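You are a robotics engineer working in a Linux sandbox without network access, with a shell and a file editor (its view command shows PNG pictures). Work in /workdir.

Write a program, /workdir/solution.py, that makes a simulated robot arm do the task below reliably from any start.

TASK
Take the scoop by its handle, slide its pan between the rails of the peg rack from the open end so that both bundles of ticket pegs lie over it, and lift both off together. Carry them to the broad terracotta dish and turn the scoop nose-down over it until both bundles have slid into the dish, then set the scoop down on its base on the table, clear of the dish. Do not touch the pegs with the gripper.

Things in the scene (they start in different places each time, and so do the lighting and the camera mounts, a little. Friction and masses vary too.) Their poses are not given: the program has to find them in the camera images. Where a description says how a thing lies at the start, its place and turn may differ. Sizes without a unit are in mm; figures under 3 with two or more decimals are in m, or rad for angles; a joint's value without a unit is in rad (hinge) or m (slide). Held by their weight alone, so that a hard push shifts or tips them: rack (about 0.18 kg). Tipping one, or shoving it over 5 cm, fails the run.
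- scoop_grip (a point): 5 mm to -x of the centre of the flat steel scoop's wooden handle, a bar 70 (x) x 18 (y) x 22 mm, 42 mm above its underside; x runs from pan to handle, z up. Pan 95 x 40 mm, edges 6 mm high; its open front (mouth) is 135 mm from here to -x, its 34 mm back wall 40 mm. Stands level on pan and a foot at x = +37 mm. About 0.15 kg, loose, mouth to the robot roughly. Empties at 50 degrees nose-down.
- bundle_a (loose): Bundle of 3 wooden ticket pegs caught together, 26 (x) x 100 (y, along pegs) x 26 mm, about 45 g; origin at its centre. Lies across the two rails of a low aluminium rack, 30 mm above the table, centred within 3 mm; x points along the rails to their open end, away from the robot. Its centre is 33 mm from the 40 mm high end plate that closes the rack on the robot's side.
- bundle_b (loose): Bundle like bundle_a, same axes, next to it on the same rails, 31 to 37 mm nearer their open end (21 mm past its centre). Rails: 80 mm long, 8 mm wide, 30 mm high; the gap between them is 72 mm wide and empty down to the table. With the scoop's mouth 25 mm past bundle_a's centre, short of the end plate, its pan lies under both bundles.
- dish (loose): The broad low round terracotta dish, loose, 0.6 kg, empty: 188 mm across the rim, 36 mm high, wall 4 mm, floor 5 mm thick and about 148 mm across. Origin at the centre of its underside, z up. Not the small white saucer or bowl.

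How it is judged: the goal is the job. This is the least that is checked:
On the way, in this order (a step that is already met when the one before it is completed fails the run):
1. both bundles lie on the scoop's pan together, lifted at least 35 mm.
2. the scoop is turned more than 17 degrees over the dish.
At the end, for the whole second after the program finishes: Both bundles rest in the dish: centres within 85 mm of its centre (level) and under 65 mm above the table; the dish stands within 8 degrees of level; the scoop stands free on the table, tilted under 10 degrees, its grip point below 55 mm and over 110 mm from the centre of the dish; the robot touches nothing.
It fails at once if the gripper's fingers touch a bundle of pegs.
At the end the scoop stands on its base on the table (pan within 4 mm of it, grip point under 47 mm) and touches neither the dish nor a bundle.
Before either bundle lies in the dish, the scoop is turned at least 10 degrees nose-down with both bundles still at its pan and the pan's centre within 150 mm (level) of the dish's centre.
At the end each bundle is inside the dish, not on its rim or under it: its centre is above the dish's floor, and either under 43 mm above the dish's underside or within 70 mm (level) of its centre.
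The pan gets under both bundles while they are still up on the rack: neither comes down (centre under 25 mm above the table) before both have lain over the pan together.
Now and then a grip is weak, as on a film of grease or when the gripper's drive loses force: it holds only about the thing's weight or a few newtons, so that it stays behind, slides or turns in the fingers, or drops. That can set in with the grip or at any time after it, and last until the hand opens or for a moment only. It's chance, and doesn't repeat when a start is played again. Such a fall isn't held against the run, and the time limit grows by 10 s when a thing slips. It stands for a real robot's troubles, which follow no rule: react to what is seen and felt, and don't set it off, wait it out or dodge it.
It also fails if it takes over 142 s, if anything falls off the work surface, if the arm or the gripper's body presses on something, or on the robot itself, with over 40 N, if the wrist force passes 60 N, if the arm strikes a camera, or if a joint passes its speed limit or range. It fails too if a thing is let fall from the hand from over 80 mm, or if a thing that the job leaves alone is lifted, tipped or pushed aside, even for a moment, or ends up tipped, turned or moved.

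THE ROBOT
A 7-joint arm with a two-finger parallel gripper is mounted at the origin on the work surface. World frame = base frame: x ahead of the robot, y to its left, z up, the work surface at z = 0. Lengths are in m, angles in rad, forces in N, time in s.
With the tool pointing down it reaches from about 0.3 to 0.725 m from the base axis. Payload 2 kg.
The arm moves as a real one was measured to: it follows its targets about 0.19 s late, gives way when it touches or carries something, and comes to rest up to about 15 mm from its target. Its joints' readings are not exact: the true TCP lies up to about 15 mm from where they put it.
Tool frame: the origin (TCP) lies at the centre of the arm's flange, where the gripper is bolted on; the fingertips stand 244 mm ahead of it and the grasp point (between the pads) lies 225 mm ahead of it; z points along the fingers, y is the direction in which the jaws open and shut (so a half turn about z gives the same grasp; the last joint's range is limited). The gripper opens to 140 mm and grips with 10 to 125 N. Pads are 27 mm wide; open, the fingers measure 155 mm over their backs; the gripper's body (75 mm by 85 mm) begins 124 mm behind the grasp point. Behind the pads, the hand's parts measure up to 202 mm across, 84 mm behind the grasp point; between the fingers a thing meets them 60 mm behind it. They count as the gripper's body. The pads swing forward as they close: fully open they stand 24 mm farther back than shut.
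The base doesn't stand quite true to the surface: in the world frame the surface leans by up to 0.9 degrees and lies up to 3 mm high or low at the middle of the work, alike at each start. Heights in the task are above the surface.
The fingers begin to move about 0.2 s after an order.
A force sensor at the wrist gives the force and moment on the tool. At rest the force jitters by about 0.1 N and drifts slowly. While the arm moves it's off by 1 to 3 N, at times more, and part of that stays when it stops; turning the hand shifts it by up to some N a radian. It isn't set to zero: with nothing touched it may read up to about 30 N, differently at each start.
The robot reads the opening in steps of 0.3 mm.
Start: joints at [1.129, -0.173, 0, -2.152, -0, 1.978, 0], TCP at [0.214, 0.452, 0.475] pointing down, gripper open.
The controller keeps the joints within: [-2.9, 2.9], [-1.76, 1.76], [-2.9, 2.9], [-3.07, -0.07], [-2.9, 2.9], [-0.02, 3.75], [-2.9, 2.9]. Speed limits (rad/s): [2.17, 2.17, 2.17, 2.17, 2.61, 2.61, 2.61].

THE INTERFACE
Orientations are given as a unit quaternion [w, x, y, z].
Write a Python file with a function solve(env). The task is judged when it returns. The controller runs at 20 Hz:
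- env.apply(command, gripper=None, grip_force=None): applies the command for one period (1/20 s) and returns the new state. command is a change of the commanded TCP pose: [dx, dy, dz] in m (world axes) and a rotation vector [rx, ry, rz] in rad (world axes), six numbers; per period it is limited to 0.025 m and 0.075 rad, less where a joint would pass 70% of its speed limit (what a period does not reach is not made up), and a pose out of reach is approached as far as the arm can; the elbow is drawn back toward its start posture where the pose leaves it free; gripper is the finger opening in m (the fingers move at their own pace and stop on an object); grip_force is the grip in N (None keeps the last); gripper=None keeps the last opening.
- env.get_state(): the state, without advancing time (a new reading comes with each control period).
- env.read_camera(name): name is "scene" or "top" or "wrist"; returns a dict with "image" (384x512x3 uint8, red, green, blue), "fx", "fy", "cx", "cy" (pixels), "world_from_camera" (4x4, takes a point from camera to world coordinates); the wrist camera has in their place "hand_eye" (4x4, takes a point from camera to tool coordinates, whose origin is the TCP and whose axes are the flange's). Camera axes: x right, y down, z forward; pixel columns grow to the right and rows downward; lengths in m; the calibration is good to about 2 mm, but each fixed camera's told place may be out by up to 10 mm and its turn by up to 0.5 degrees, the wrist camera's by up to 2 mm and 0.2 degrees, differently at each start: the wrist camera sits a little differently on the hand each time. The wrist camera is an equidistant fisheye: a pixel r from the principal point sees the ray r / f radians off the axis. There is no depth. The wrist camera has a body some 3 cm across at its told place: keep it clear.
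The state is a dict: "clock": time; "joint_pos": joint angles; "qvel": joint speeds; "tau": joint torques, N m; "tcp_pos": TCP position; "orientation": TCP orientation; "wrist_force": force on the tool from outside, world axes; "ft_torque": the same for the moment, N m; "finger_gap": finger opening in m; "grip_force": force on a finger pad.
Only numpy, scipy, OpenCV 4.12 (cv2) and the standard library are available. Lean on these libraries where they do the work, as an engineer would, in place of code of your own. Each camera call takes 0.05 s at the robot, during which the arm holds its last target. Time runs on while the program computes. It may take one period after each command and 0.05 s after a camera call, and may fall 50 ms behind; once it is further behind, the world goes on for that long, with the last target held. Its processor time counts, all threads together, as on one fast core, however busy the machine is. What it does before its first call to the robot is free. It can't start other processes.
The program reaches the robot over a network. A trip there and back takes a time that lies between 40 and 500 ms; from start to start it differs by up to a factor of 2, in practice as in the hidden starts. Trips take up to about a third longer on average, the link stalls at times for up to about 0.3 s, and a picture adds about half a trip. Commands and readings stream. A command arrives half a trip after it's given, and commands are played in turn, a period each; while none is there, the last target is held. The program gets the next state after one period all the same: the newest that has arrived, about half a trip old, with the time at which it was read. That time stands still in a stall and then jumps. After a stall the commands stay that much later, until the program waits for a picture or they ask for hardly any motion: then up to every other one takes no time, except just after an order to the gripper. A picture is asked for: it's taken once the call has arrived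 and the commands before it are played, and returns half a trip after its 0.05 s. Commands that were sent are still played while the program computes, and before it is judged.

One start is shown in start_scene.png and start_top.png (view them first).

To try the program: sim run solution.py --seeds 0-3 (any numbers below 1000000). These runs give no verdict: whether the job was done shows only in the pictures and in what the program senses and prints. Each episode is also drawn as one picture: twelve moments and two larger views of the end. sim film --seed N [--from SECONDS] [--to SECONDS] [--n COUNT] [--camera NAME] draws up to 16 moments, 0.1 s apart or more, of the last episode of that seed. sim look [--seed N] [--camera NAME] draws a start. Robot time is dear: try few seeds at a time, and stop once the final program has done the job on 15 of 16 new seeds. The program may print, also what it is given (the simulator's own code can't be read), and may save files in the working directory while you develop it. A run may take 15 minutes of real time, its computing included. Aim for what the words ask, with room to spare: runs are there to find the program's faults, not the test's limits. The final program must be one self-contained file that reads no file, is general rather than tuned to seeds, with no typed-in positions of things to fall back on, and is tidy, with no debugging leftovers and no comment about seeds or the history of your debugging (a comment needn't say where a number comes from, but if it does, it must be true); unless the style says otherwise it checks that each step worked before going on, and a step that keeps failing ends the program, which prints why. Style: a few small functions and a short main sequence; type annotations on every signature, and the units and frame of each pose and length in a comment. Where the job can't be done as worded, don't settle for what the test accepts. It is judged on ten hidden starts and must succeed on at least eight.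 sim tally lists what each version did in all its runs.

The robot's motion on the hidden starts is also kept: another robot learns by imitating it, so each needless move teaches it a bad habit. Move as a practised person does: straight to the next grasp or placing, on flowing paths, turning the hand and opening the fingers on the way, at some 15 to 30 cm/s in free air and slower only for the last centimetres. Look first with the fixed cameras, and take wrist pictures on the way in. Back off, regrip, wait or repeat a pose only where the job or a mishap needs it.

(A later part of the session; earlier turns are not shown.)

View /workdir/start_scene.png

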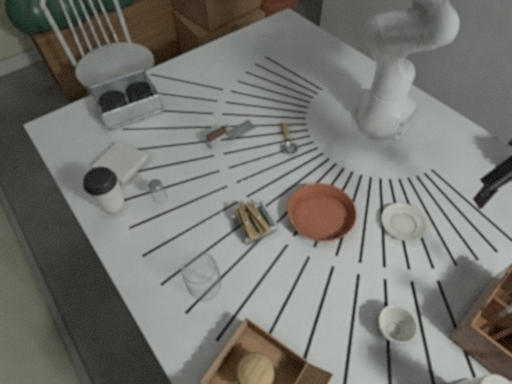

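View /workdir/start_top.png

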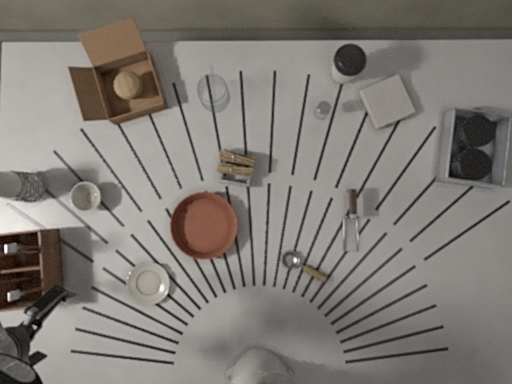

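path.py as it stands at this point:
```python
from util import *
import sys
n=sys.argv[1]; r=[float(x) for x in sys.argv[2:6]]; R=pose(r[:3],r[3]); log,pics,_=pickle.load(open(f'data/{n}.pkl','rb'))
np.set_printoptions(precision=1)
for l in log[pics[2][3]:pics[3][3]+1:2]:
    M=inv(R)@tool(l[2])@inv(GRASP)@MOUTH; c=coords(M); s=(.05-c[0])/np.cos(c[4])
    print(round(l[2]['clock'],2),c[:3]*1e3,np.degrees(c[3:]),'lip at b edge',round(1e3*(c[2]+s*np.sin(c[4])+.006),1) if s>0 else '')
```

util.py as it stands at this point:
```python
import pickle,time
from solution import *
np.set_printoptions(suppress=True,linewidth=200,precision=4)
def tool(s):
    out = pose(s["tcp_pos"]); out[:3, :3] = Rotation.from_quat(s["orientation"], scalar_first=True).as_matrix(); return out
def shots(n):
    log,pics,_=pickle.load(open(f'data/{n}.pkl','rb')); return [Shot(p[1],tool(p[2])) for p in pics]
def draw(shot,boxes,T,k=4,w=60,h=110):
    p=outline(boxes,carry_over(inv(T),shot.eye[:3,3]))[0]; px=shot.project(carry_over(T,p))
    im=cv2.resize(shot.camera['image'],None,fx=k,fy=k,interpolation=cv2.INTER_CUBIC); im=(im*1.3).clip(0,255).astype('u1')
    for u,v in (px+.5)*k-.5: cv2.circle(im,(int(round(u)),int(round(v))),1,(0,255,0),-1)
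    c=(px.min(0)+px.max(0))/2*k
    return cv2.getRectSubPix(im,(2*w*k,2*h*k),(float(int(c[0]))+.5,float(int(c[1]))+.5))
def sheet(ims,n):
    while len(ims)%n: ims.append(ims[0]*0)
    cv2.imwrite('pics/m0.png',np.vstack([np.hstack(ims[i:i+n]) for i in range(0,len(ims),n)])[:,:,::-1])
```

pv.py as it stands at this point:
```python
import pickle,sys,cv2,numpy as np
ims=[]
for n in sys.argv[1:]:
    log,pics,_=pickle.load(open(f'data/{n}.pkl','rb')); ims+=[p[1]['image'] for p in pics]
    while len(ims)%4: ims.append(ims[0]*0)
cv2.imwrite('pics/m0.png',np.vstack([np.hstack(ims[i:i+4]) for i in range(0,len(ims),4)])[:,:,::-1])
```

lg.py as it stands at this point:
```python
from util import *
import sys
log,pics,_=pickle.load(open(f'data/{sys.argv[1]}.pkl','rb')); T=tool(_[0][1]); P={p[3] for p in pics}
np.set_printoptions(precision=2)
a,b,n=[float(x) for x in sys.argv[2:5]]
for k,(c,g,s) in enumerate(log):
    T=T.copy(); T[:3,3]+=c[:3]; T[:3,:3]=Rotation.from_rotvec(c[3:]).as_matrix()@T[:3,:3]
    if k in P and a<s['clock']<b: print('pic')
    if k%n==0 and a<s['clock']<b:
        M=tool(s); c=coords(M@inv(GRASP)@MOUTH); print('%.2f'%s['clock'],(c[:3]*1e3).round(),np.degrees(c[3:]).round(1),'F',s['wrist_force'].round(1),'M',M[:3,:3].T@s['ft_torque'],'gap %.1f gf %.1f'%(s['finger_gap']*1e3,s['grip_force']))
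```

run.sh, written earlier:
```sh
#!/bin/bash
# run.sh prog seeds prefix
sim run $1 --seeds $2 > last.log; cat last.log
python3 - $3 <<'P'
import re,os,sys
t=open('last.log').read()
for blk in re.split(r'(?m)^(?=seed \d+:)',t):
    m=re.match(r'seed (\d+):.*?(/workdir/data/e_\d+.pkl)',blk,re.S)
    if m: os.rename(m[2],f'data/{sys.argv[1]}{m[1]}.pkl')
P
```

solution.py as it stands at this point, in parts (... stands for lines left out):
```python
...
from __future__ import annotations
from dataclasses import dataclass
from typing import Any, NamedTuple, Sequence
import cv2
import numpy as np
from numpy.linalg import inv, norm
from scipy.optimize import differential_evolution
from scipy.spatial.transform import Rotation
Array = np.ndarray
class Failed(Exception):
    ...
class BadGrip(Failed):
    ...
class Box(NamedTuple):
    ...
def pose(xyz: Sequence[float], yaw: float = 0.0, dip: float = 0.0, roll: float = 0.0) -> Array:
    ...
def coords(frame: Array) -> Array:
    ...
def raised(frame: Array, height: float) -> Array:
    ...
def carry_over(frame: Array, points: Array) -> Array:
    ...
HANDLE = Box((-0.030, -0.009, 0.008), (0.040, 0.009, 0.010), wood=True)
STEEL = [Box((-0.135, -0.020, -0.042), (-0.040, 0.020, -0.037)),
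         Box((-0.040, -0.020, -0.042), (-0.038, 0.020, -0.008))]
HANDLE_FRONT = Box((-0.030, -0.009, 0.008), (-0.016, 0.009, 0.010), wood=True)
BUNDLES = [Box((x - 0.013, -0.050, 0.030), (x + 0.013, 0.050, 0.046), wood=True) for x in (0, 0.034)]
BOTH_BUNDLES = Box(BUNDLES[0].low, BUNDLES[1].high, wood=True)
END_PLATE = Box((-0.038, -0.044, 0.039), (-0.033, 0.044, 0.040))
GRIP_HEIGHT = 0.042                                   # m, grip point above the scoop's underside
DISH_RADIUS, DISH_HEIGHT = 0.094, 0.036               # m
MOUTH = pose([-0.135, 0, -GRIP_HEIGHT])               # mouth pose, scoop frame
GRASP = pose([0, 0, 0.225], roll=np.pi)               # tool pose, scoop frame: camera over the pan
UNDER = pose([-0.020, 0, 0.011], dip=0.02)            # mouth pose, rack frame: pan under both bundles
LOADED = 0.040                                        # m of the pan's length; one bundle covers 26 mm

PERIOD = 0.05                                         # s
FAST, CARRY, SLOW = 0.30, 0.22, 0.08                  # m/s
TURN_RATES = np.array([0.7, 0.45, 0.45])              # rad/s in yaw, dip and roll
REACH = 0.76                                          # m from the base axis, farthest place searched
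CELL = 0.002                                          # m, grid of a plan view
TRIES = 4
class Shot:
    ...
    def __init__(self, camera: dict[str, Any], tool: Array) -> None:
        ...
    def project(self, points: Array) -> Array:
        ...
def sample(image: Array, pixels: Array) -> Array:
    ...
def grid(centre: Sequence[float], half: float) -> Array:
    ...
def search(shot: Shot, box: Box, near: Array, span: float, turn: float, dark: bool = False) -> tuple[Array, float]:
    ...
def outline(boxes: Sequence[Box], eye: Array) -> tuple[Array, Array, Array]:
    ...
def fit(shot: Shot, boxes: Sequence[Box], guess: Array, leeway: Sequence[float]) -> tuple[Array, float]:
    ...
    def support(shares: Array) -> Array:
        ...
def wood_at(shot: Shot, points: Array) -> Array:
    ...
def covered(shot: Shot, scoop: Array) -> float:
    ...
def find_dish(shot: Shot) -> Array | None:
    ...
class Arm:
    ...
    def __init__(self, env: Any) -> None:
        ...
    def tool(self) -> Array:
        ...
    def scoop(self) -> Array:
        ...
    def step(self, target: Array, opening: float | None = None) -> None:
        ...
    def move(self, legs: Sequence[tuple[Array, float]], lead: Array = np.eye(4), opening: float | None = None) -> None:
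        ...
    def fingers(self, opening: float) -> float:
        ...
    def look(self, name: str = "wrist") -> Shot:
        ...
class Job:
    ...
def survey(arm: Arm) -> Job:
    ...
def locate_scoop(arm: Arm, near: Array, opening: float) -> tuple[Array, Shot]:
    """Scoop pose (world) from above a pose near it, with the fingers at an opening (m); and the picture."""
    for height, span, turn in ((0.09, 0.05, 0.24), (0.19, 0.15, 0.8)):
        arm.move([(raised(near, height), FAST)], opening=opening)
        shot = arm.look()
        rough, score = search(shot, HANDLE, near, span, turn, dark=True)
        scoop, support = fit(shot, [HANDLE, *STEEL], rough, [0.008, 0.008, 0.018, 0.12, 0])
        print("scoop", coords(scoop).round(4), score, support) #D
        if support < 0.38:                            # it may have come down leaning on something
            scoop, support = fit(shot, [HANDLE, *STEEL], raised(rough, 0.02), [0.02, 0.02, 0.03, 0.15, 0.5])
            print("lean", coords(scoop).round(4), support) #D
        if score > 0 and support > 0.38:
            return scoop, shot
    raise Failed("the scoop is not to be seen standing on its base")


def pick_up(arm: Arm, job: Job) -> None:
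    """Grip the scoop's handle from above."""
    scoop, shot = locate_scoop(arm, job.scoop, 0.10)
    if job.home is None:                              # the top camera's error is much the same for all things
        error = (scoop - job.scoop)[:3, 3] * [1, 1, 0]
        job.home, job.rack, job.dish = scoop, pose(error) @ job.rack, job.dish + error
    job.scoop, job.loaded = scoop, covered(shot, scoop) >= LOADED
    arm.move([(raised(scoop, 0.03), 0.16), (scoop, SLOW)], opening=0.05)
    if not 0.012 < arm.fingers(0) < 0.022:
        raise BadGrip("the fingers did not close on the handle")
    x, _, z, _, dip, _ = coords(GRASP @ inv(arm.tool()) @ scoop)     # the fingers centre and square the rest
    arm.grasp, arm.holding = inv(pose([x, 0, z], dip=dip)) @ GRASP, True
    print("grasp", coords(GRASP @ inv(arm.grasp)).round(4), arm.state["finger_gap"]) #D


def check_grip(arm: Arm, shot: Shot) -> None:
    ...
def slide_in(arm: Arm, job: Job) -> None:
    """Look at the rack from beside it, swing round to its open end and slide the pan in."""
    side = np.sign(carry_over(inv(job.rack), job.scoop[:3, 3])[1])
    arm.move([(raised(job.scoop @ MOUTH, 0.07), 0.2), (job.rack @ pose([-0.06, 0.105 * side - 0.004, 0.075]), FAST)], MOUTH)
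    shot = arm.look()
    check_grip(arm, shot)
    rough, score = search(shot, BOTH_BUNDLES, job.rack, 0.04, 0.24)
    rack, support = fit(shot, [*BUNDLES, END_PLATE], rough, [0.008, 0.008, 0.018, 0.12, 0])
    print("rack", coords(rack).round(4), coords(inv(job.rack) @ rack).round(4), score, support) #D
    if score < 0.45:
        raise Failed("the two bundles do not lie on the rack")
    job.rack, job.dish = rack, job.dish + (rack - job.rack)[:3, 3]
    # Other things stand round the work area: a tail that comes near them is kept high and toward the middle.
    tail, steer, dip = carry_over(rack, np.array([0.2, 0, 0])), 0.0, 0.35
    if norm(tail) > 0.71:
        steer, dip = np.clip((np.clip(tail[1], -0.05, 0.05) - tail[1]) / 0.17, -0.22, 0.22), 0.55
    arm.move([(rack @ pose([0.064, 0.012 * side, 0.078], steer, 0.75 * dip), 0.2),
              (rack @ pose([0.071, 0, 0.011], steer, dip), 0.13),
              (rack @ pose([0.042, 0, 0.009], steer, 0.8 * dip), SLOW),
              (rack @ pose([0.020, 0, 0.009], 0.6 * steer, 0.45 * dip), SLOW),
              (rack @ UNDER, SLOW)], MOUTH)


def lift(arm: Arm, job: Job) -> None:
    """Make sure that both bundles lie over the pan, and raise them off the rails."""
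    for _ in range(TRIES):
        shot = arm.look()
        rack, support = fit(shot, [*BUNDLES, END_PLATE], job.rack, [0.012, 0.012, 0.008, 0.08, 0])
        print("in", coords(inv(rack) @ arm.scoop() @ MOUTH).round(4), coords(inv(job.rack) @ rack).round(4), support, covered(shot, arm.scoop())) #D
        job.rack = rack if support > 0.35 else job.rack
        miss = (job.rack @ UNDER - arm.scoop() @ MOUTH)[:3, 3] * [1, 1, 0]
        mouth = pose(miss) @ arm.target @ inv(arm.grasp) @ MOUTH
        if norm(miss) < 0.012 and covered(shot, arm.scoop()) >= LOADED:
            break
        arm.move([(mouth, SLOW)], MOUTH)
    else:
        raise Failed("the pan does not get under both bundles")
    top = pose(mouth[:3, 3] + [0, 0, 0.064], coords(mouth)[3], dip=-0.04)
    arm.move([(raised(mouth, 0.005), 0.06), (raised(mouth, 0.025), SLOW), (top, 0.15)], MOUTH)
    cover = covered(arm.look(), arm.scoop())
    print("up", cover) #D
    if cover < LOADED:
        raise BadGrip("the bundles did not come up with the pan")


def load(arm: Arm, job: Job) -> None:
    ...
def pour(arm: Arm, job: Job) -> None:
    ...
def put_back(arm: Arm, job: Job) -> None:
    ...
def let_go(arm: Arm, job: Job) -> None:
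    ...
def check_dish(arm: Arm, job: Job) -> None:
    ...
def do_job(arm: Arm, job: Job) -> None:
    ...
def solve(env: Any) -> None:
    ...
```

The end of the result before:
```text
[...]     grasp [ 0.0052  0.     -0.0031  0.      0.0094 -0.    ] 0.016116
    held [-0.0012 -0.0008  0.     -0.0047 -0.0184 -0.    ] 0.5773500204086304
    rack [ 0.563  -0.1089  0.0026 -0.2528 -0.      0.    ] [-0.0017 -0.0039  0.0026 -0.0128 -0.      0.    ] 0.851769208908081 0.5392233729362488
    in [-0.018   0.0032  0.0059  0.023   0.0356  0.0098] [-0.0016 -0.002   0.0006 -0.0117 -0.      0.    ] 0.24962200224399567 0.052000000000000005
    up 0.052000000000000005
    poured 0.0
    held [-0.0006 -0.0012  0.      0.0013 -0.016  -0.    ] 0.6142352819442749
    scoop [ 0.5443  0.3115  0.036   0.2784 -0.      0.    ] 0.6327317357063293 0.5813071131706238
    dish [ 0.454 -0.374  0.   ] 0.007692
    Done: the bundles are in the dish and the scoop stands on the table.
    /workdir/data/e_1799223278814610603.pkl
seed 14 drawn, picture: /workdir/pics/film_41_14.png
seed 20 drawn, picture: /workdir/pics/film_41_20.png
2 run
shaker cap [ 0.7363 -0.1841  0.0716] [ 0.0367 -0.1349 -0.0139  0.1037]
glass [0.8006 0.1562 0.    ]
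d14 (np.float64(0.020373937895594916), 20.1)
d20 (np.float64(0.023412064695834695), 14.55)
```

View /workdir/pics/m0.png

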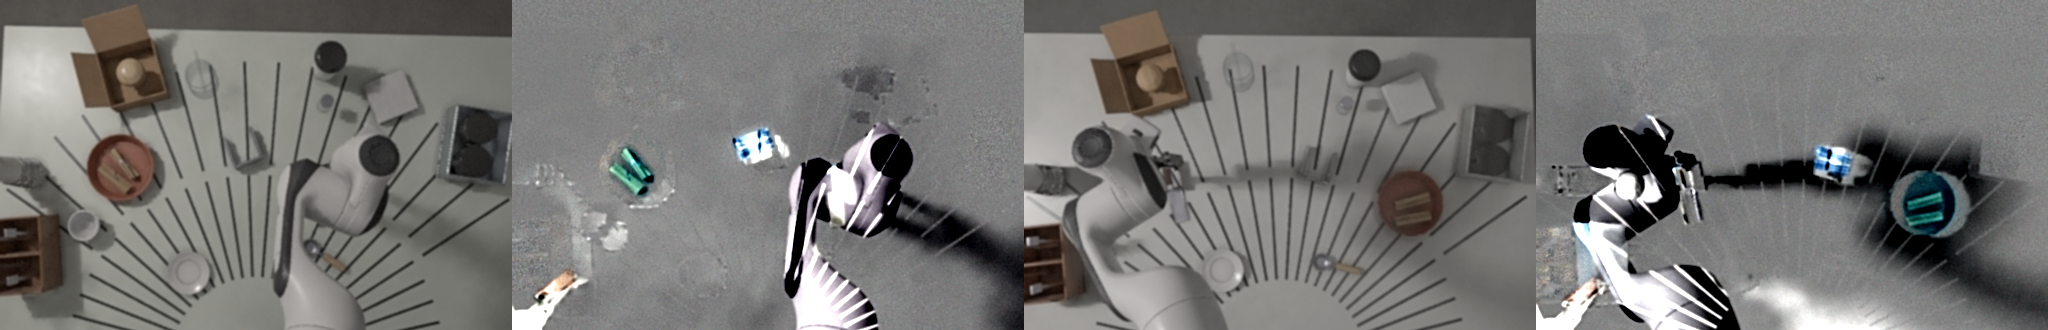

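```bash
cd /workdir; python3 path.py d20 .562 -.110 .002 -.26 | tail -22; cat > t6.py <<'E'
from util import *
import solution as So
D={'b0':(.5259,.0294,-.142,36.7),'b1':(.5092,.1187,.22,38.3),'b2':(.5459,.0194,-.136,35.5),'b3':(.4955,-.0638,-.154,38.6),'c13':(.6168,-.0627,-.355,36.5),'c14':(.607,.036,.38,40.2),'d14':(.607,.036,.38,40.2),'c18':(.4955,.0247,-.19,38.9),'c20':(.563,-.109,-.26,38.3),'d20':(.563,-.109,-.26,38.5)}
SS={n:shots(n) for n in D}
o0=So.outline
def variant(dropb,top=.046,hx=.013,hy=.05,z0=.03):
    B=[Box((x-hx,-hy,z0),(x+hx,hy,top),True) for x in (0,.034)]
    def o(b,e):
        p,n,w=o0(b,e); k=~((abs(n[:,0])>.5)&(p[:,0]>.017)) if dropb else np.ones(len(p),bool)
        return p[k],n[k],w[k]
    So.outline=o; R=[]
    for n,(x,y,a,z) in D.items():
        r=[]
        for k in (2,3):
            T,q=So.fit(SS[n][k],[*B,END_PLATE],pose([x,y,0],a),[.008,.01,.015,.1,0]); r+=[*coords(T)[:4],q]
        R.append(r+[z/1e3-.042])
    R=np.array(R)*1e3; np.set_printoptions(precision=1)
    print(dropb,top,hx,hy,z0,'\n z2-zs',R[:,2]-R[:,10],'\n z4-zs',R[:,7]-R[:,10],'\n dy',R[:,6]-R[:,1],'dx',R[:,5]-R[:,0],'\n q',R[:,4].round(-1),R[:,9].round(-1))
variant(False);variant(True);variant(True,.043,.0125,.05,.032);variant(True,.043,.012,.05,.034)
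E
python3 t6.py; python3 pv.py d20
```

View /workdir/pics/m0.png

```text
10.6 [33.9 34.  74.5] [ 9.4 16.5 -0.6] lip at b edge 85.3
10.68 [43.8 25.6 74.2] [10.4 18.4 -0.7] lip at b edge 82.3
10.78 [54.1 17.  72.2] [11.4 20.6 -0.7] lip at b edge 
10.88 [61.8 10.1 66.8] [12.1 22.6 -0.7] lip at b edge 
11.01 [66.8  5.2 54.5] [12.6 24.8 -0.6] lip at b edge 
11.09 [67.4  3.8 44.2] [12.7 26.  -0.5] lip at b edge 
11.19 [65.7  3.  31.8] [12.8 27.3 -0.3] lip at b edge 
11.3 [61.2  1.5 20.3] [12.9 28.  -0.2] lip at b edge 
11.38 [56.  -0.1 13.7] [13.  27.9 -0.2] lip at b edge 
11.48 [50.5 -1.   9.4] [12.9 27.3 -0.1] lip at b edge 
11.55 [49.  -0.9  8.5] [12.9 27.2 -0. ] lip at b edge 15.0
11.65 [43.1 -0.7  7. ] [13.1 26.1  0. ] lip at b edge 16.4
11.78 [30.1  0.   6.7] [12.6 23.4  0.3] lip at b edge 21.3
11.9 [20.7  1.3  9. ] [11.7 20.7  0.6] lip at b edge 26.1
12.01 [13.9  2.5 11.3] [10.5 18.2  0.8] lip at b edge 29.1
12.1 [ 8.9  3.1 12.3] [ 9.5 16.   0.9] lip at b edge 30.1
12.2 [ 3.4  3.4 12.7] [ 8.3 13.6  1. ] lip at b edge 29.9
12.27 [-0.6  3.5 12.6] [ 7.4 12.   1. ] lip at b edge 29.4
12.37 [-7.2  3.6 12.6] [6.1 9.6 1.1] lip at b edge 28.2
12.49 [-14.9   3.6  12.8] [4.5 6.7 1.1] lip at b edge 26.5
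12.6 [-20.    3.8  12.8] [3.3 4.8 1.1] lip at b edge 24.6
12.7 [-22.9   4.2  12.4] [2.5 3.4 1. ] lip at b edge 22.8
False 0.046 0.013 0.05 0.03 
 z2-zs [ 3.5  2.5  5.5  4.1  9.6 -7.2 -8.1 -4.9  5.4  6.1] 
 z4-zs [ 5.7  4.   2.9  7.6  2.5 -0.9 -2.1  0.8  1.7 -6. ] 
 dy [-2.   6.1 -3.   4.9 -1.3  0.7  0.8  2.6 -2.2 -2. ] dx [-1.2 -0.3 -0.5  2.8 -3.6 -1.6 -2.2  1.1 -3.4 -6. ] 
 q [570. 590. 500. 540. 520. 450. 450. 550. 540. 540.] [510. 520. 530. 620. 270. 460. 450. 490. 380. 270.]
True 0.046 0.013 0.05 0.03 
 z2-zs [ 8.1  1.5 15.5 10.9  4.2  6.7  6.1 12.1  8.   7.8] 
 z4-zs [13.8 -1.1 12.3  8.5  9.2  6.6  5.5 11.8  7.3  8.8] 
 dy [-2.3  5.6 -3.8  6.  -0.5  5.6  5.9  4.5 -1.5 -2.3] dx [ 0.3 -1.1 -0.3  2.6 -0.8 -1.5 -1.9  2.6 -1.8 -1.8] 
 q [590. 600. 560. 580. 560. 520. 510. 610. 560. 560.] [570. 540. 610. 630. 390. 490. 480. 610. 460. 360.]
True 0.043 0.0125 0.05 0.032 
 z2-zs [12.6  3.6 15.5 13.1  5.8 10.8 10.   4.3 11.2 10.5] 
 z4-zs [15.2  1.6 14.1 10.6  0.4  0.  -1.8 14.   8.5  3.8] 
 dy [-2.8  6.8 -3.6  7.  -1.3  4.8  4.2  2.7 -2.3 -1.9] dx [ 0.4 -1.2  0.1  2.8 -4.1 -3.5 -4.1  3.5 -2.3 -3.4] 
 q [550. 590. 540. 540. 550. 510. 500. 570. 520. 520.] [510. 530. 530. 550. 370. 460. 470. 580. 440. 350.]
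True 0.043 0.012 0.05 0.034 
 z2-zs [14.   5.  14.8 15.6  8.  -3.2 -3.1  1.5 12.4 13.5] 
 z4-zs [-1.9  3.3  5.4 13.7 -4.6 -1.4 -0.7  7.9  9.4  2.7] 
 dy [-5.   7.5 -4.8  9.3 -1.8  2.4  2.9  2.  -2.4 -2.2] dx [ 0.2 -1.2 -2.4  3.6 -5.8 -1.9 -2.1  2.2 -2.4 -4.3] 
 q [500. 580. 510. 510. 520. 490. 500. 570. 490. 490.] [440. 500. 470. 500. 360. 460. 460. 520. 420. 350.]
```

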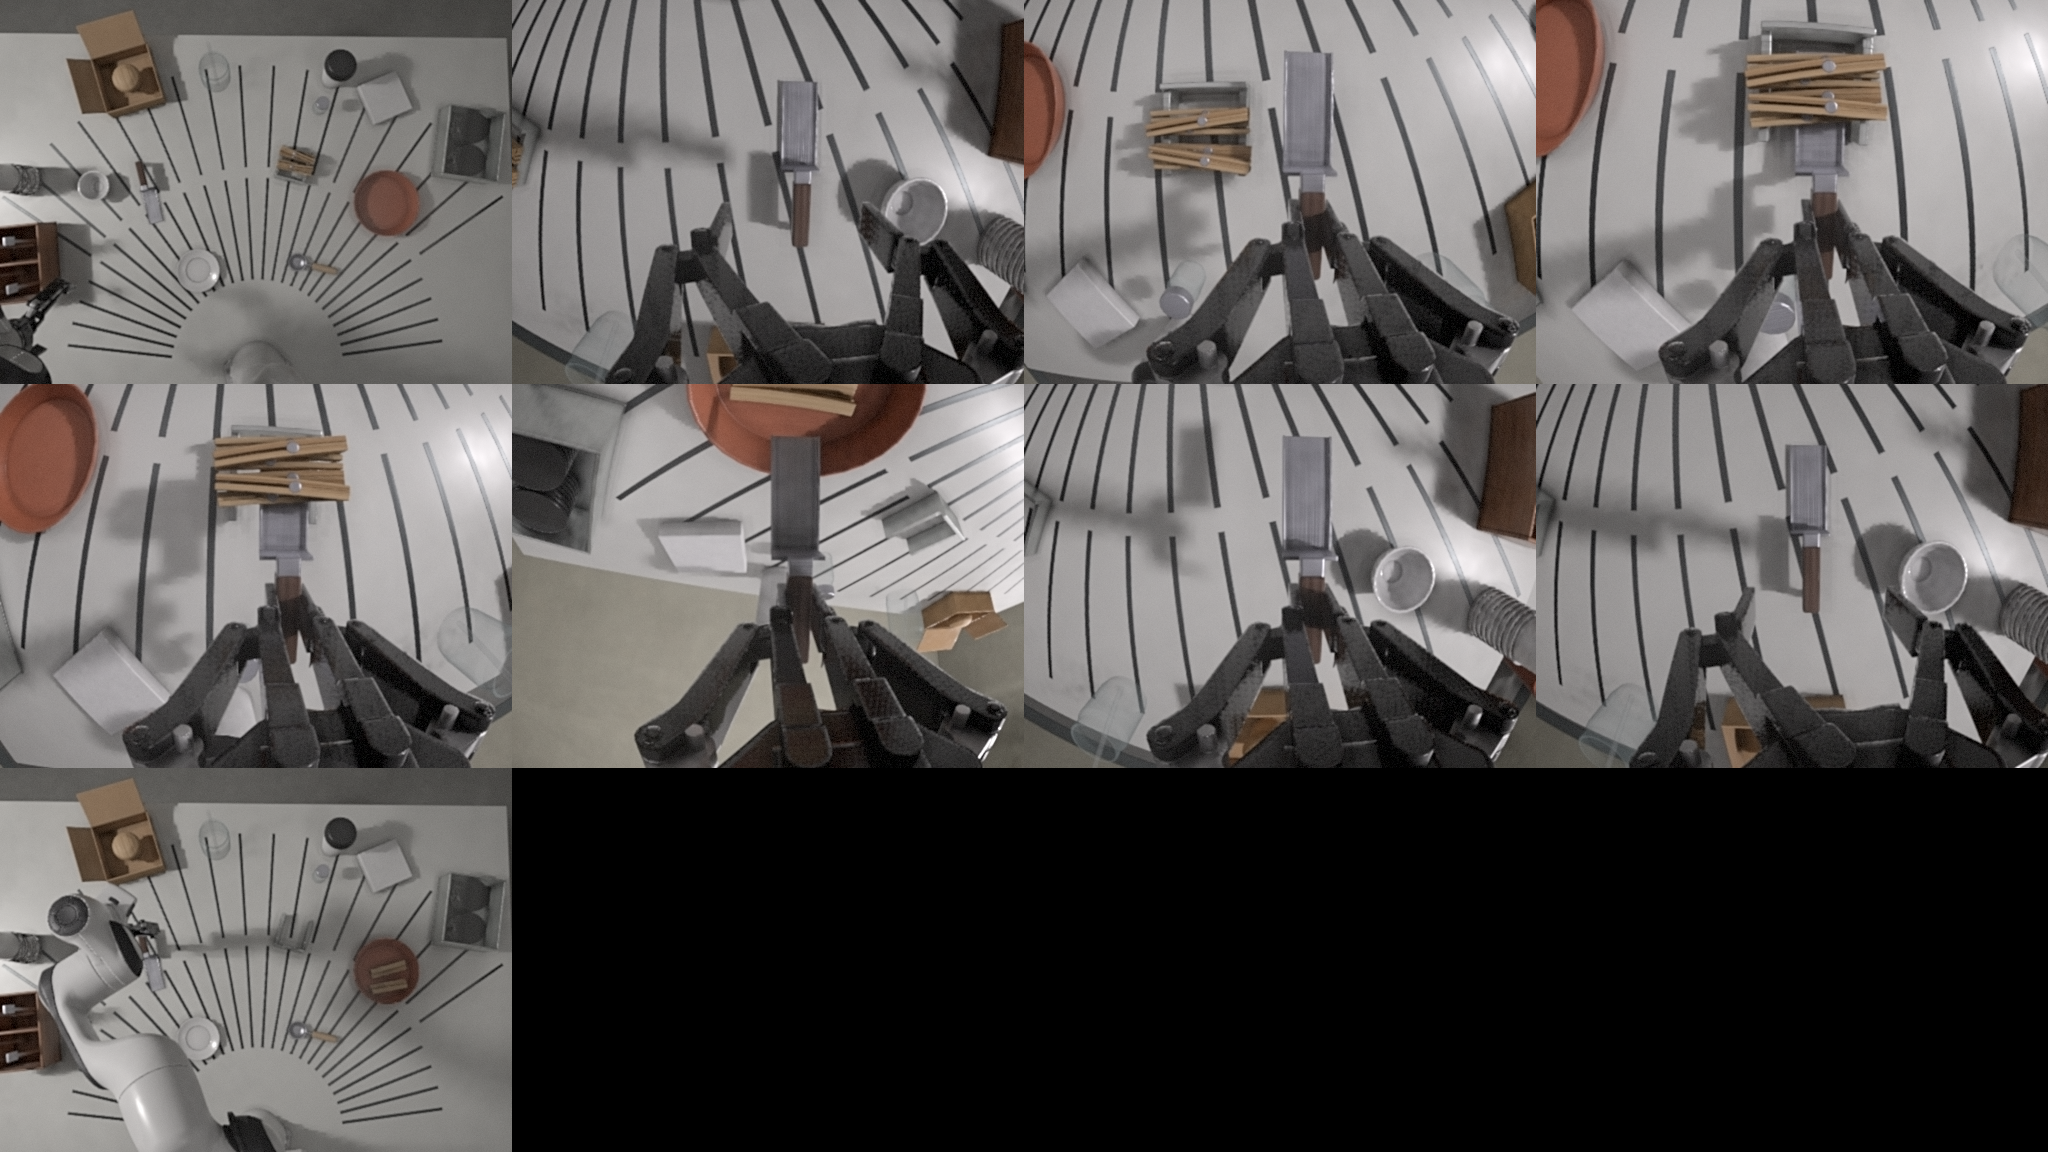

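```bash
cd /workdir; sed -i '/^def variant/,$d' t6.py; cat >> t6.py <<'E'
for B in ([*BUNDLES,END_PLATE],):
  for zl in (0,.003):
    R=[]
    for n,(x,y,a,z) in D.items():
        r=[]
        for k in (2,3):
            T,q=So.fit(SS[n][k],B,pose([x,y,z/1e3-.042],a),[.008,.01,zl,.1,0]); r+=[*coords(T)[:4],q]
        R.append(r+[z/1e3-.042])
    R=np.array(R)*1e3; np.set_printoptions(precision=1)
    print(zl,'\n z2-zs',R[:,2]-R[:,10],'\n z4-zs',R[:,7]-R[:,10],'\n dy',R[:,6]-R[:,1],'dx',R[:,5]-R[:,0],'\n q',R[:,4].round(-1),R[:,9].round(-1))
E
python3 t6.py
```

```text
0 
 z2-zs [0. 0. 0. 0. 0. 0. 0. 0. 0. 0.] 
 z4-zs [0. 0. 0. 0. 0. 0. 0. 0. 0. 0.] 
 dy [-2.4  4.6 -3.   2.7 -0.8  1.9  1.9  4.6 -1.1 -0.5] dx [-1.4 -0.3 -0.9  2.1 -4.1 -1.7 -2.   1.3 -3.7 -4.1] 
 q [560. 590. 490. 530. 450. 440. 440. 530. 500. 510.] [460. 480. 500. 500. 270. 450. 440. 490. 370. 250.]
0.003 
 z2-zs [ 0.8  0.4  0.7  0.8  2.4  0.1  0.  -1.4  1.9  1.6] 
 z4-zs [ 2.4  2.1  2.   3.   0.4 -0.4 -1.1  0.6  0.5 -0.2] 
 dy [-2.5  5.2 -2.6  3.7 -1.   1.9  2.   3.7 -1.1 -0.5] dx [-1.3 -0.  -0.6  2.5 -4.1 -1.8 -2.2  1.3 -3.5 -4.1] 
 q [570. 590. 490. 540. 480. 440. 440. 540. 520. 520.] [490. 510. 530. 550. 270. 450. 450. 490. 370. 250.]
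```

```bash
cd /workdir; python3 - <<'E'
s=open('solution.py').read()
s=s.replace("UNDER = pose([-0.020, 0, 0.011], dip=0.02)            #","UNDER = pose([-0.020, 0, 0.009])                      #")
s=s.replace('''[0.071, 0, 0.011], steer, dip), 0.13),
              (rack @ pose([0.042, 0, 0.009], steer, 0.8 * dip), SLOW),
              (rack @ pose([0.020, 0, 0.009], 0.6 * steer, 0.45 * dip), SLOW),''','''[0.071, 0, 0.010], steer, dip), 0.13),
              (rack @ pose([0.044, 0, 0.007], steer, 0.75 * dip), SLOW),
              (rack @ pose([0.020, 0, 0.006], 0.6 * steer, 0.3 * dip), SLOW),''')
s=s.replace("rough, [0.008, 0.008, 0.018, 0.12, 0])\n    print(\"rack\"","rough, [0.008, 0.008, 0.003, 0.12, 0])\n    print(\"rack\"")
s=s.replace("[0.012, 0.012, 0.008, 0.08, 0]","[0.012, 0.012, 0, 0.08, 0]")
s=s.replace("error = (scoop - job.scoop)[:3, 3] * [1, 1, 0]","error = (scoop - job.scoop)[:3, 3]")
s=s.replace("if score > 0 and support > 0.38:","if support > 0.38:")
open('solution.py','w').write(s)
E
cat > inj.py <<'E'

_apply=_Rec.apply
def _inj(s,c,gripper=None,grip_force=None):
    st=s.__dict__.setdefault('st',{'n':None,'done':False})
    if not st['done'] and len(s.pics)>=PIC and len(s.log)-s.pics[PIC-1][3]>=STEP:
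        if st['n'] is None: st['n']=0; print('INJECT',s.log[-1][2]['clock'])
        st['n']+=1
        if gripper is not None and gripper>0.03: st['done']=True
        elif st['n']>DUR: st['done']=True; gripper=0
        else: gripper=GAP; grip_force=10
    return _apply(s,c,gripper,grip_force)
_Rec.apply=_inj
E
cat > gi.sh <<'E'
#!/bin/bash
# seed prefix pic step dur gap
(cat solution.py rec.py; echo "PIC,STEP,DUR,GAP=$3,$4,$5,$6"; cat inj.py) > devi.py; ./run.sh devi.py $1 $2
E
chmod +x gi.sh; ./gi.sh 20 i 2 50 999 0.0178; python3 pv.py i20; python3 lg.py i20 6 11 4
```

View /workdir/pics/m0.png

```text
seed 20: ran (43.08 s, 0.86 s of it while the program computed)
  peaks (forces smoothed over 0.04 s; joint_speed as a share of its limit): {'wrist_N': 4.36, 'joint_speed': 0.39}
  printed:
      [top t=0.5]
    survey 0.5651513338088989 0.8506922721862793
      [wrist t=3.5]
    scoop [ 0.5435  0.3183  0.039   0.2607 -0.      0.    ] 0.6367761492729187 0.5976091623306274
    grasp [ 0.0052 -0.     -0.0031  0.      0.0094 -0.    ] 0.016116
    INJECT 6.0583
      [wrist t=8.8]
    held [-0.0007 -0.0011  0.      0.0021 -0.0118  0.    ] 0.5906872153282166
    rack [ 0.5631 -0.1092 -0.0015 -0.2588 -0.      0.    ] [-0.0015 -0.004   0.0014 -0.0188 -0.      0.    ] 0.857049822807312 0.5180613398551941
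      [wrist t=13.4]
    in [-0.0173  0.0045  0.0045  0.0071  0.0156  0.01  ] [-0.0023 -0.0031  0.      0.0043 -0.      0.    ] 0.42891693115234375 0.062
      [wrist t=15.6]
    up 0.0
    Gripping again: the bundles did not come up with the pan.
      [wrist t=20.0]
    scoop [ 0.7021 -0.1463  0.0366 -0.22   -0.      0.    ] 0.7177674770355225 0.5326434373855591
    grasp [ 0.002   0.     -0.0039 -0.      0.0119  0.    ] 0.016116
      [wrist t=24.6]
    in [-0.0161 -0.0007  0.0054 -0.0022 -0.0155  0.0047] [-0.0022  0.      0.      0.0144 -0.      0.    ] 0.35689738392829895 0.064
      [wrist t=26.8]
    up 0.056
      [wrist t=31.8]
    poured 0.0
      [wrist t=36.5]
    held [ 0.0007 -0.0012  0.      0.0012 -0.0168  0.    ] 0.6145766973495483
      [wrist t=40.8]
    scoop [ 0.5454  0.3119  0.0353  0.2794 -0.      0.    ] 0.6377823948860168 0.586669921875
      [top t=41.5]
    dish [ 0.454 -0.374  0.   ] 0.008112
    Done: the bundles are in the dish and the scoop stands on the table.
    /workdir/data/e_1799223378546609536.pkl
seed 20 drawn, picture: /workdir/pics/film_42_20.png
1 run
6.11 [408. 279.   1.] [15.  -0.6 -0.2] F [17.2 -3.8  4.6] M [-0.28 -0.08 -0.4 ] gap 16.1 gf 50.5
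6.26 [408. 279.   1.] [15.  -0.6 -0.1] F [17.2 -4.   4.8] M [-0.34 -0.05 -0.41] gap 16.1 gf 50.5
6.38 [408. 279.   1.] [14.9 -0.6 -0. ] F [17.5 -4.2  4.7] M [-0.37 -0.   -0.4 ] gap 16.1 gf 50.5
6.72 [410. 282.   3.] [15.  -0.5  0.3] F [17.2 -3.   1.2] M [-0.03  0.22 -0.35] gap 17.7 gf 7.3
6.93 [414. 285.  10.] [15.1  0.2  0.5] F [17.1 -3.8  0.3] M [-0.14  0.18 -0.38] gap 17.7 gf 4.4
7.12 [415. 283.  32.] [14.9 -0.1  0.6] F [17.5 -3.4  1.1] M [ 0.01  0.13 -0.38] gap 17.7 gf 4.4
7.33 [428. 260.  62.] [11.8  0.2  0.7] F [16.2 -0.3  0.8] M [ 0.17  0.08 -0.39] gap 17.7 gf 4.4
7.42 [440. 237.  67.] [9.1 0.3 0.5] F [18.8 -2.3  3.2] M [ 0.05  0.13 -0.39] gap 17.7 gf 4.4
7.67 [471. 159.  68.] [ 2.   0.5 -0.4] F [20.7 -4.1  0.9] M [-0.13  0.2  -0.4 ] gap 17.7 gf 4.4
7.93 [492.  80.  70.] [-5.4  0.6 -0.9] F [16.1 -3.8  1.4] M [-0.13  0.12 -0.39] gap 17.7 gf 4.4
pic
9.02 [526.   4.  71.] [-13.5   0.5  -0.5] F [18.1 -4.7  1.4] M [-0.04  0.14 -0.39] gap 17.7 gf 4.4
9.22 [526.   4.  71.] [-13.5   0.5  -0.5] F [18.2 -4.7  1.6] M [-0.06  0.13 -0.38] gap 17.7 gf 4.4
9.39 [526.   4.  71.] [-13.5   0.5  -0.5] F [18.3 -4.5  1.6] M [-0.06  0.13 -0.39] gap 17.7 gf 4.4
9.58 [526.   5.  71.] [-13.5   0.4  -0.4] F [18.2 -4.5  1.8] M [-0.04  0.12 -0.38] gap 17.7 gf 4.4
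9.83 [533.  -0.  71.] [-13.2   1.3  -0.1] F [17.2 -3.4  1.5] M [ 0.01 -0.04 -0.38] gap 17.7 gf 4.4
10.02 [555. -20.  71.] [-11.6   5.1   0.1] F [19.3 -4.4  1.2] M [-0.04  0.09 -0.4 ] gap 17.7 gf 4.4
10.12 [566. -32.  72.] [-10.7   7.2   0.2] F [17.6 -6.   0.2] M [-0.05 -0.16 -0.39] gap 17.7 gf 4.4
10.42 [594. -72.  72.] [-7.2 14.1 -0.2] F [16.5 -4.6  3. ] M [ 0.   -0.5  -0.38] gap 17.7 gf 4.4
10.62 [612. -99.  72.] [-4.5 18.8 -0.7] F [17.2 -3.7  2.3] M [ 0.04 -0.65 -0.38] gap 17.7 gf 4.4
10.81 [ 624. -117.   65.] [-3.1 22.7 -0.7] F [17.1 -4.7  2.9] M [-0.02 -0.77 -0.38] gap 17.7 gf 4.4
```

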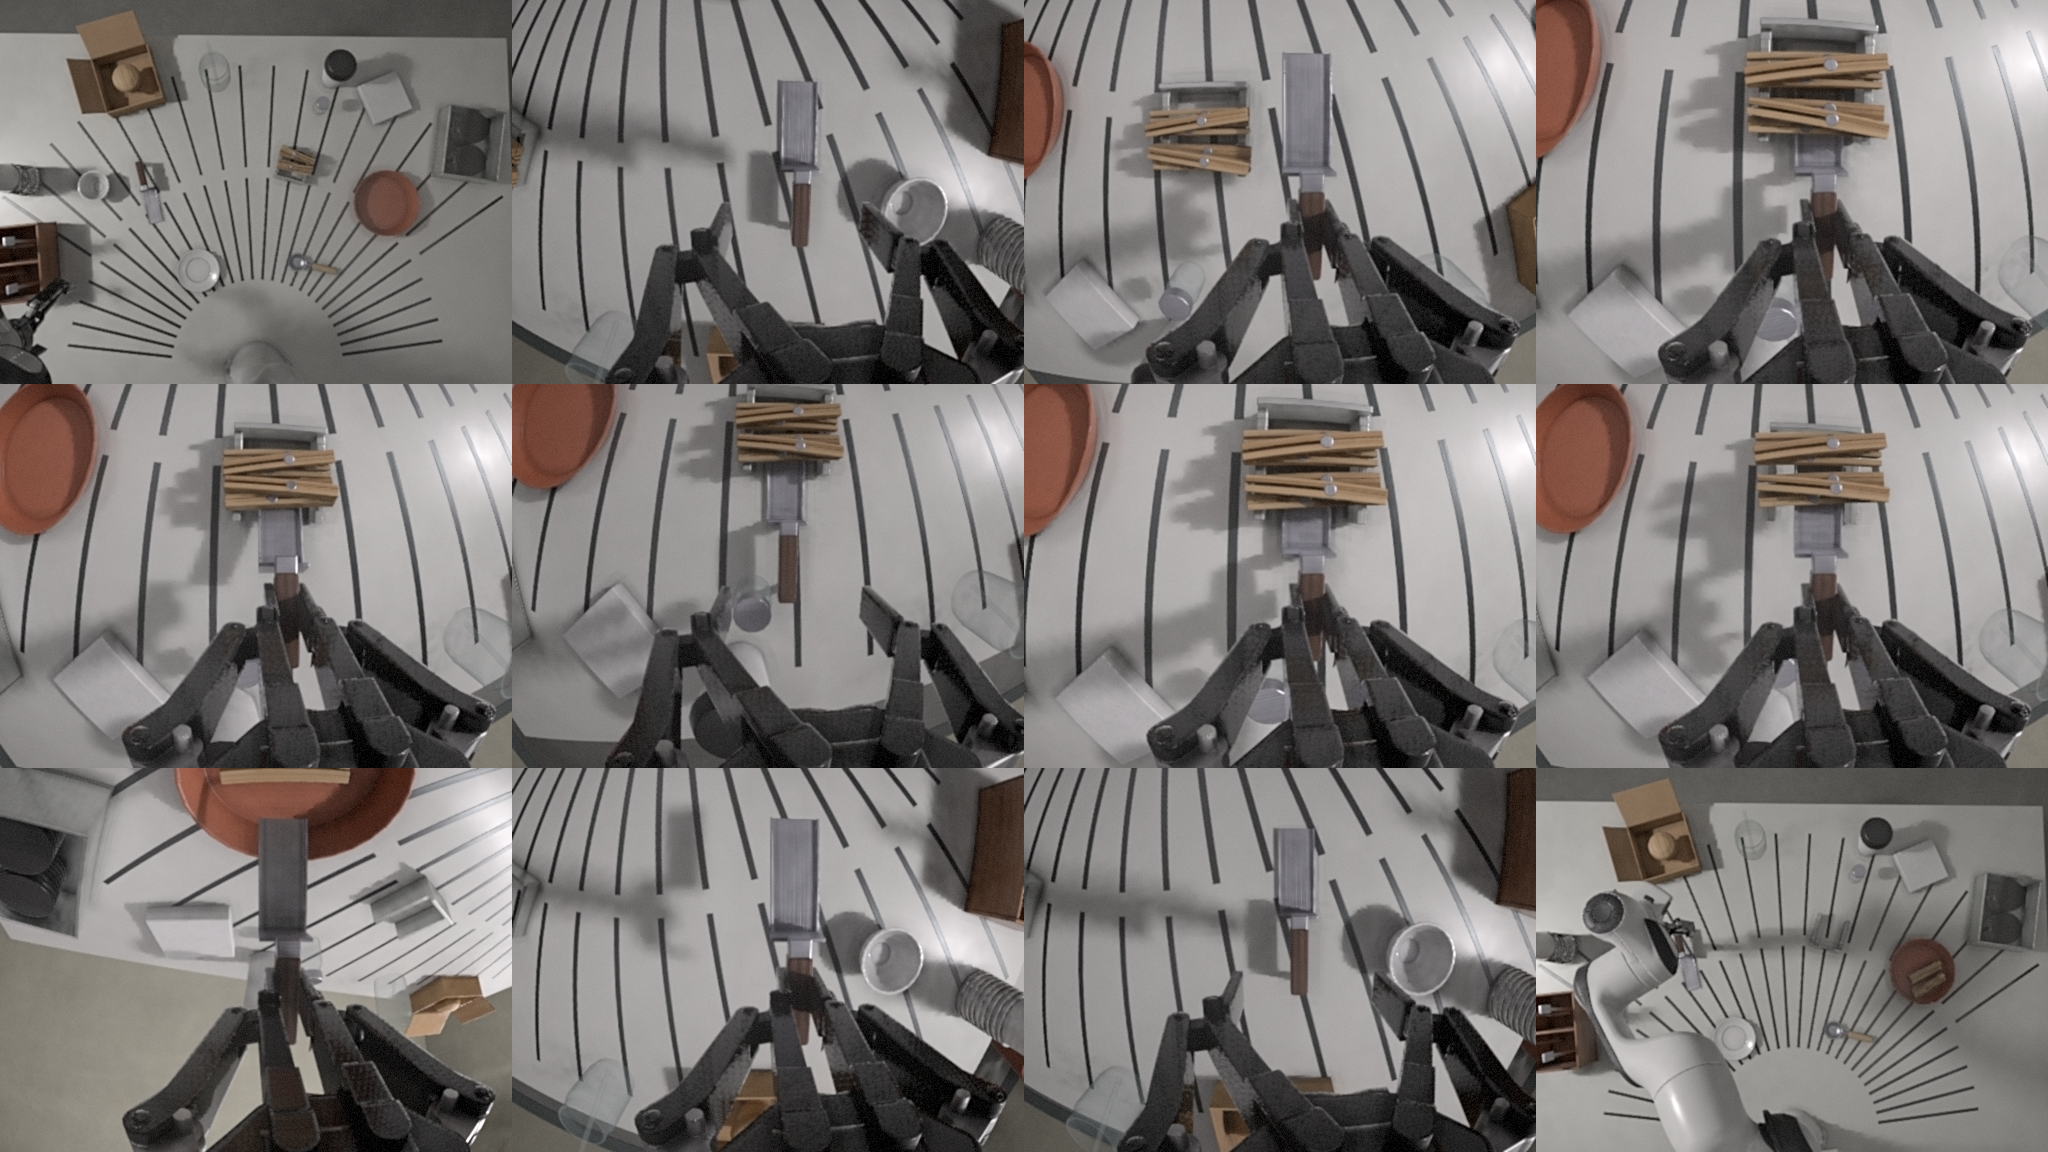

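```bash
cd /workdir; cat > t7.py <<'E'
from util import *
import glob
np.set_printoptions(precision=2)
def tints(sh):
    log=np.log(cv2.GaussianBlur(sh.camera['image'].astype('f4'),(0,0),.7)+12); t=log-log[...,1:2]; t-=np.median(t[::4,::4],axis=(0,1)); return t[...,0].copy(),(t[...,0]-t[...,2]).copy()
def st(sh,pts):
    rg,rb=[sample(a,sh.project(pts)).ravel() for a in tints(sh)]; k=rb>.125
    return 'warm %.2f rg %s ratio %s'%(k.mean(),np.percentile(rg[k],[5,50,95]),np.percentile(rg[k]/rb[k],[5,50,95]))
for i in range(24):
    sh=Shot(pickle.load(open(f'data/s{i}.pkl','rb'))['top'],None); d=find_dish(sh)
    r,_=search(sh,BOTH_BUNDLES,pose([.5,0,0]),.2,.48)
    f=[]
    sc,s1=search(sh,HANDLE,pose([.38,0,.042]),.5,.48,True)
    c=dict(sh.camera); im=c['image'].copy(); u,v=sh.project(sc[None,:3,3])[0]; cv2.circle(im,(int(u),int(v)),18,np.median(im,(0,1)).tolist(),-1); c['image']=im
    s2c,s2=search(Shot(c,None),HANDLE,pose([.38,0,.042]),.5,.48,True)
    print(i,'dish',st(sh,grid(d+[0,0,.03],.062)),'| wood',st(sh,carry_over(r,grid([.017,0,.046],.03))),'| scoop %.2f next %.2f'%(s1,s2),s2c[:2,3])
for n in ('b0','b1','b2','b3','c13','c14','c18','c20','i20'):
    S=shots(n); print(n,'wood',st(S[3],carry_over(S[3].tool@inv(GRASP),grid([-.098,0,-.005],.028))))
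E
python3 t7.py
```

```text
0 dish warm 1.00 rg [0.33 0.35 0.39] ratio [0.69 0.71 0.72] | wood warm 0.99 rg [0.1  0.14 0.17] ratio [0.52 0.54 0.58] | scoop 0.71 next 0.01 [-0.02 -0.  ]
1 dish warm 1.00 rg [0.35 0.37 0.42] ratio [0.7  0.71 0.72] | wood warm 0.91 rg [0.07 0.11 0.15] ratio [0.43 0.45 0.5 ] | scoop 0.54 next 0.00 [-0.04 -0.48]
2 dish warm 1.00 rg [0.36 0.38 0.42] ratio [0.69 0.7  0.71] | wood warm 0.98 rg [0.08 0.13 0.16] ratio [0.44 0.46 0.48] | scoop 0.65 next 0.00 [-0.03  0.28]
3 dish warm 1.00 rg [0.29 0.32 0.43] ratio [0.69 0.71 0.73] | wood warm 1.00 rg [0.08 0.11 0.15] ratio [0.45 0.47 0.51] | scoop 0.65 next 0.00 [-0.05  0.01]
4 dish warm 1.00 rg [0.31 0.33 0.48] ratio [0.77 0.79 0.81] | wood warm 1.00 rg [0.1  0.13 0.17] ratio [0.49 0.52 0.58] | scoop 0.58 next 0.00 [-0.03  0.42]
5 dish warm 1.00 rg [0.36 0.37 0.42] ratio [0.68 0.69 0.7 ] | wood warm 0.97 rg [0.07 0.11 0.17] ratio [0.41 0.44 0.49] | scoop 0.64 next 0.00 [-0.04 -0.1 ]
6 dish warm 1.00 rg [0.31 0.34 0.37] ratio [0.73 0.74 0.76] | wood warm 0.95 rg [0.07 0.1  0.12] ratio [0.48 0.5  0.57] | scoop 0.34 next 0.01 [-0.03 -0.07]
7 dish warm 1.00 rg [0.35 0.38 0.45] ratio [0.73 0.74 0.76] | wood warm 1.00 rg [0.1  0.14 0.18] ratio [0.5  0.52 0.56] | scoop 0.82 next 0.00 [-0.04  0.47]
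8 dish warm 1.00 rg [0.32 0.35 0.43] ratio [0.73 0.74 0.76] | wood warm 0.96 rg [0.09 0.14 0.17] ratio [0.52 0.57 0.66] | scoop 0.81 next 0.00 [-0.03 -0.01]
9 dish warm 1.00 rg [0.34 0.36 0.41] ratio [0.7  0.71 0.72] | wood warm 0.99 rg [0.09 0.15 0.24] ratio [0.49 0.52 0.55] | scoop 0.61 next 0.00 [-0.02 -0.1 ]
10 dish warm 1.00 rg [0.29 0.32 0.34] ratio [0.73 0.74 0.77] | wood warm 0.96 rg [0.08 0.11 0.15] ratio [0.46 0.5  0.53] | scoop 0.67 next 0.00 [-0.08  0.46]
11 dish warm 1.00 rg [0.35 0.37 0.43] ratio [0.7  0.71 0.72] | wood warm 1.00 rg [0.1  0.13 0.17] ratio [0.47 0.49 0.52] | scoop 0.60 next 0.00 [-0.04 -0.14]
12 dish warm 1.00 rg [0.33 0.34 0.38] ratio [0.69 0.7  0.71] | wood warm 0.99 rg [0.08 0.13 0.18] ratio [0.47 0.5  0.52] | scoop 0.45 next 0.00 [-0.04  0.01]
13 dish warm 1.00 rg [0.29 0.31 0.34] ratio [0.7  0.71 0.73] | wood warm 1.00 rg [0.07 0.1  0.13] ratio [0.44 0.46 0.49] | scoop 0.25 next 0.00 [-0.04 -0.19]
14 dish warm 1.00 rg [0.32 0.34 0.43] ratio [0.77 0.79 0.81] | wood warm 0.95 rg [0.08 0.13 0.17] ratio [0.49 0.52 0.59] | scoop 0.59 next 0.00 [-0.06 -0.1 ]
15 dish warm 1.00 rg [0.31 0.34 0.36] ratio [0.74 0.75 0.77] | wood warm 0.90 rg [0.07 0.09 0.11] ratio [0.45 0.48 0.51] | scoop 0.35 next 0.00 [-0.04 -0.11]
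16 dish warm 1.00 rg [0.35 0.36 0.41] ratio [0.68 0.69 0.7 ] | wood warm 0.98 rg [0.07 0.13 0.19] ratio [0.41 0.43 0.48] | scoop 0.56 next 0.00 [-0.03 -0.08]
17 dish warm 1.00 rg [0.29 0.32 0.34] ratio [0.71 0.72 0.74] | wood warm 0.96 rg [0.08 0.1  0.13] ratio [0.45 0.48 0.51] | scoop 0.36 next 0.00 [-0.06  0.34]
18 dish warm 1.00 rg [0.39 0.4  0.47] ratio [0.72 0.73 0.74] | wood warm 0.94 rg [0.07 0.1  0.15] ratio [0.38 0.4  0.44] | scoop 0.69 next 0.00 [-0.04 -0.42]
19 dish warm 1.00 rg [0.25 0.28 0.32] ratio [0.69 0.7  0.72] | wood warm 0.97 rg [0.07 0.11 0.14] ratio [0.45 0.47 0.5 ] | scoop 0.60 next 0.00 [-0.02 -0.27]
20 dish warm 1.00 rg [0.25 0.31 0.36] ratio [0.74 0.76 0.78] | wood warm 1.00 rg [0.08 0.13 0.16] ratio [0.45 0.47 0.53] | scoop 0.57 next 0.00 [-0.05  0.2 ]
21 dish warm 1.00 rg [0.36 0.39 0.44] ratio [0.74 0.76 0.77] | wood warm 0.91 rg [0.08 0.11 0.14] ratio [0.52 0.55 0.59] | scoop 0.27 next 0.00 [-0.01  0.03]
22 dish warm 1.00 rg [0.35 0.37 0.44] ratio [0.72 0.74 0.75] | wood warm 0.98 rg [0.08 0.13 0.19] ratio [0.47 0.5  0.56] | scoop 0.64 next 0.00 [-0.03 -0.28]
23 dish warm 1.00 rg [0.34 0.36 0.4 ] ratio [0.69 0.7  0.71] | wood warm 0.93 rg [0.06 0.09 0.12] ratio [0.37 0.4  0.45] | scoop 0.49 next 0.00 [-0.06  0.45]
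b0 wood warm 0.91 rg [0.11 0.18 0.31] ratio [0.48 0.5  0.59]
b1 wood warm 0.84 rg [0.08 0.14 0.2 ] ratio [0.41 0.44 0.49]
b2 wood warm 0.90 rg [0.09 0.15 0.26] ratio [0.4  0.42 0.5 ]
b3 wood warm 0.87 rg [0.11 0.15 0.27] ratio [0.42 0.44 0.59]
c13 wood warm 0.81 rg [0.07 0.15 0.2 ] ratio [0.38 0.42 0.44]
c14 wood warm 0.92 rg [0.1  0.15 0.2 ] ratio [0.47 0.5  0.61]
c18 wood warm 0.83 rg [0.08 0.13 0.21] ratio [0.35 0.38 0.43]
c20 wood warm 0.87 rg [0.1  0.16 0.24] ratio [0.43 0.44 0.54]
i20 wood warm 0.88 rg [0.1  0.16 0.24] ratio [0.42 0.44 0.57]
```

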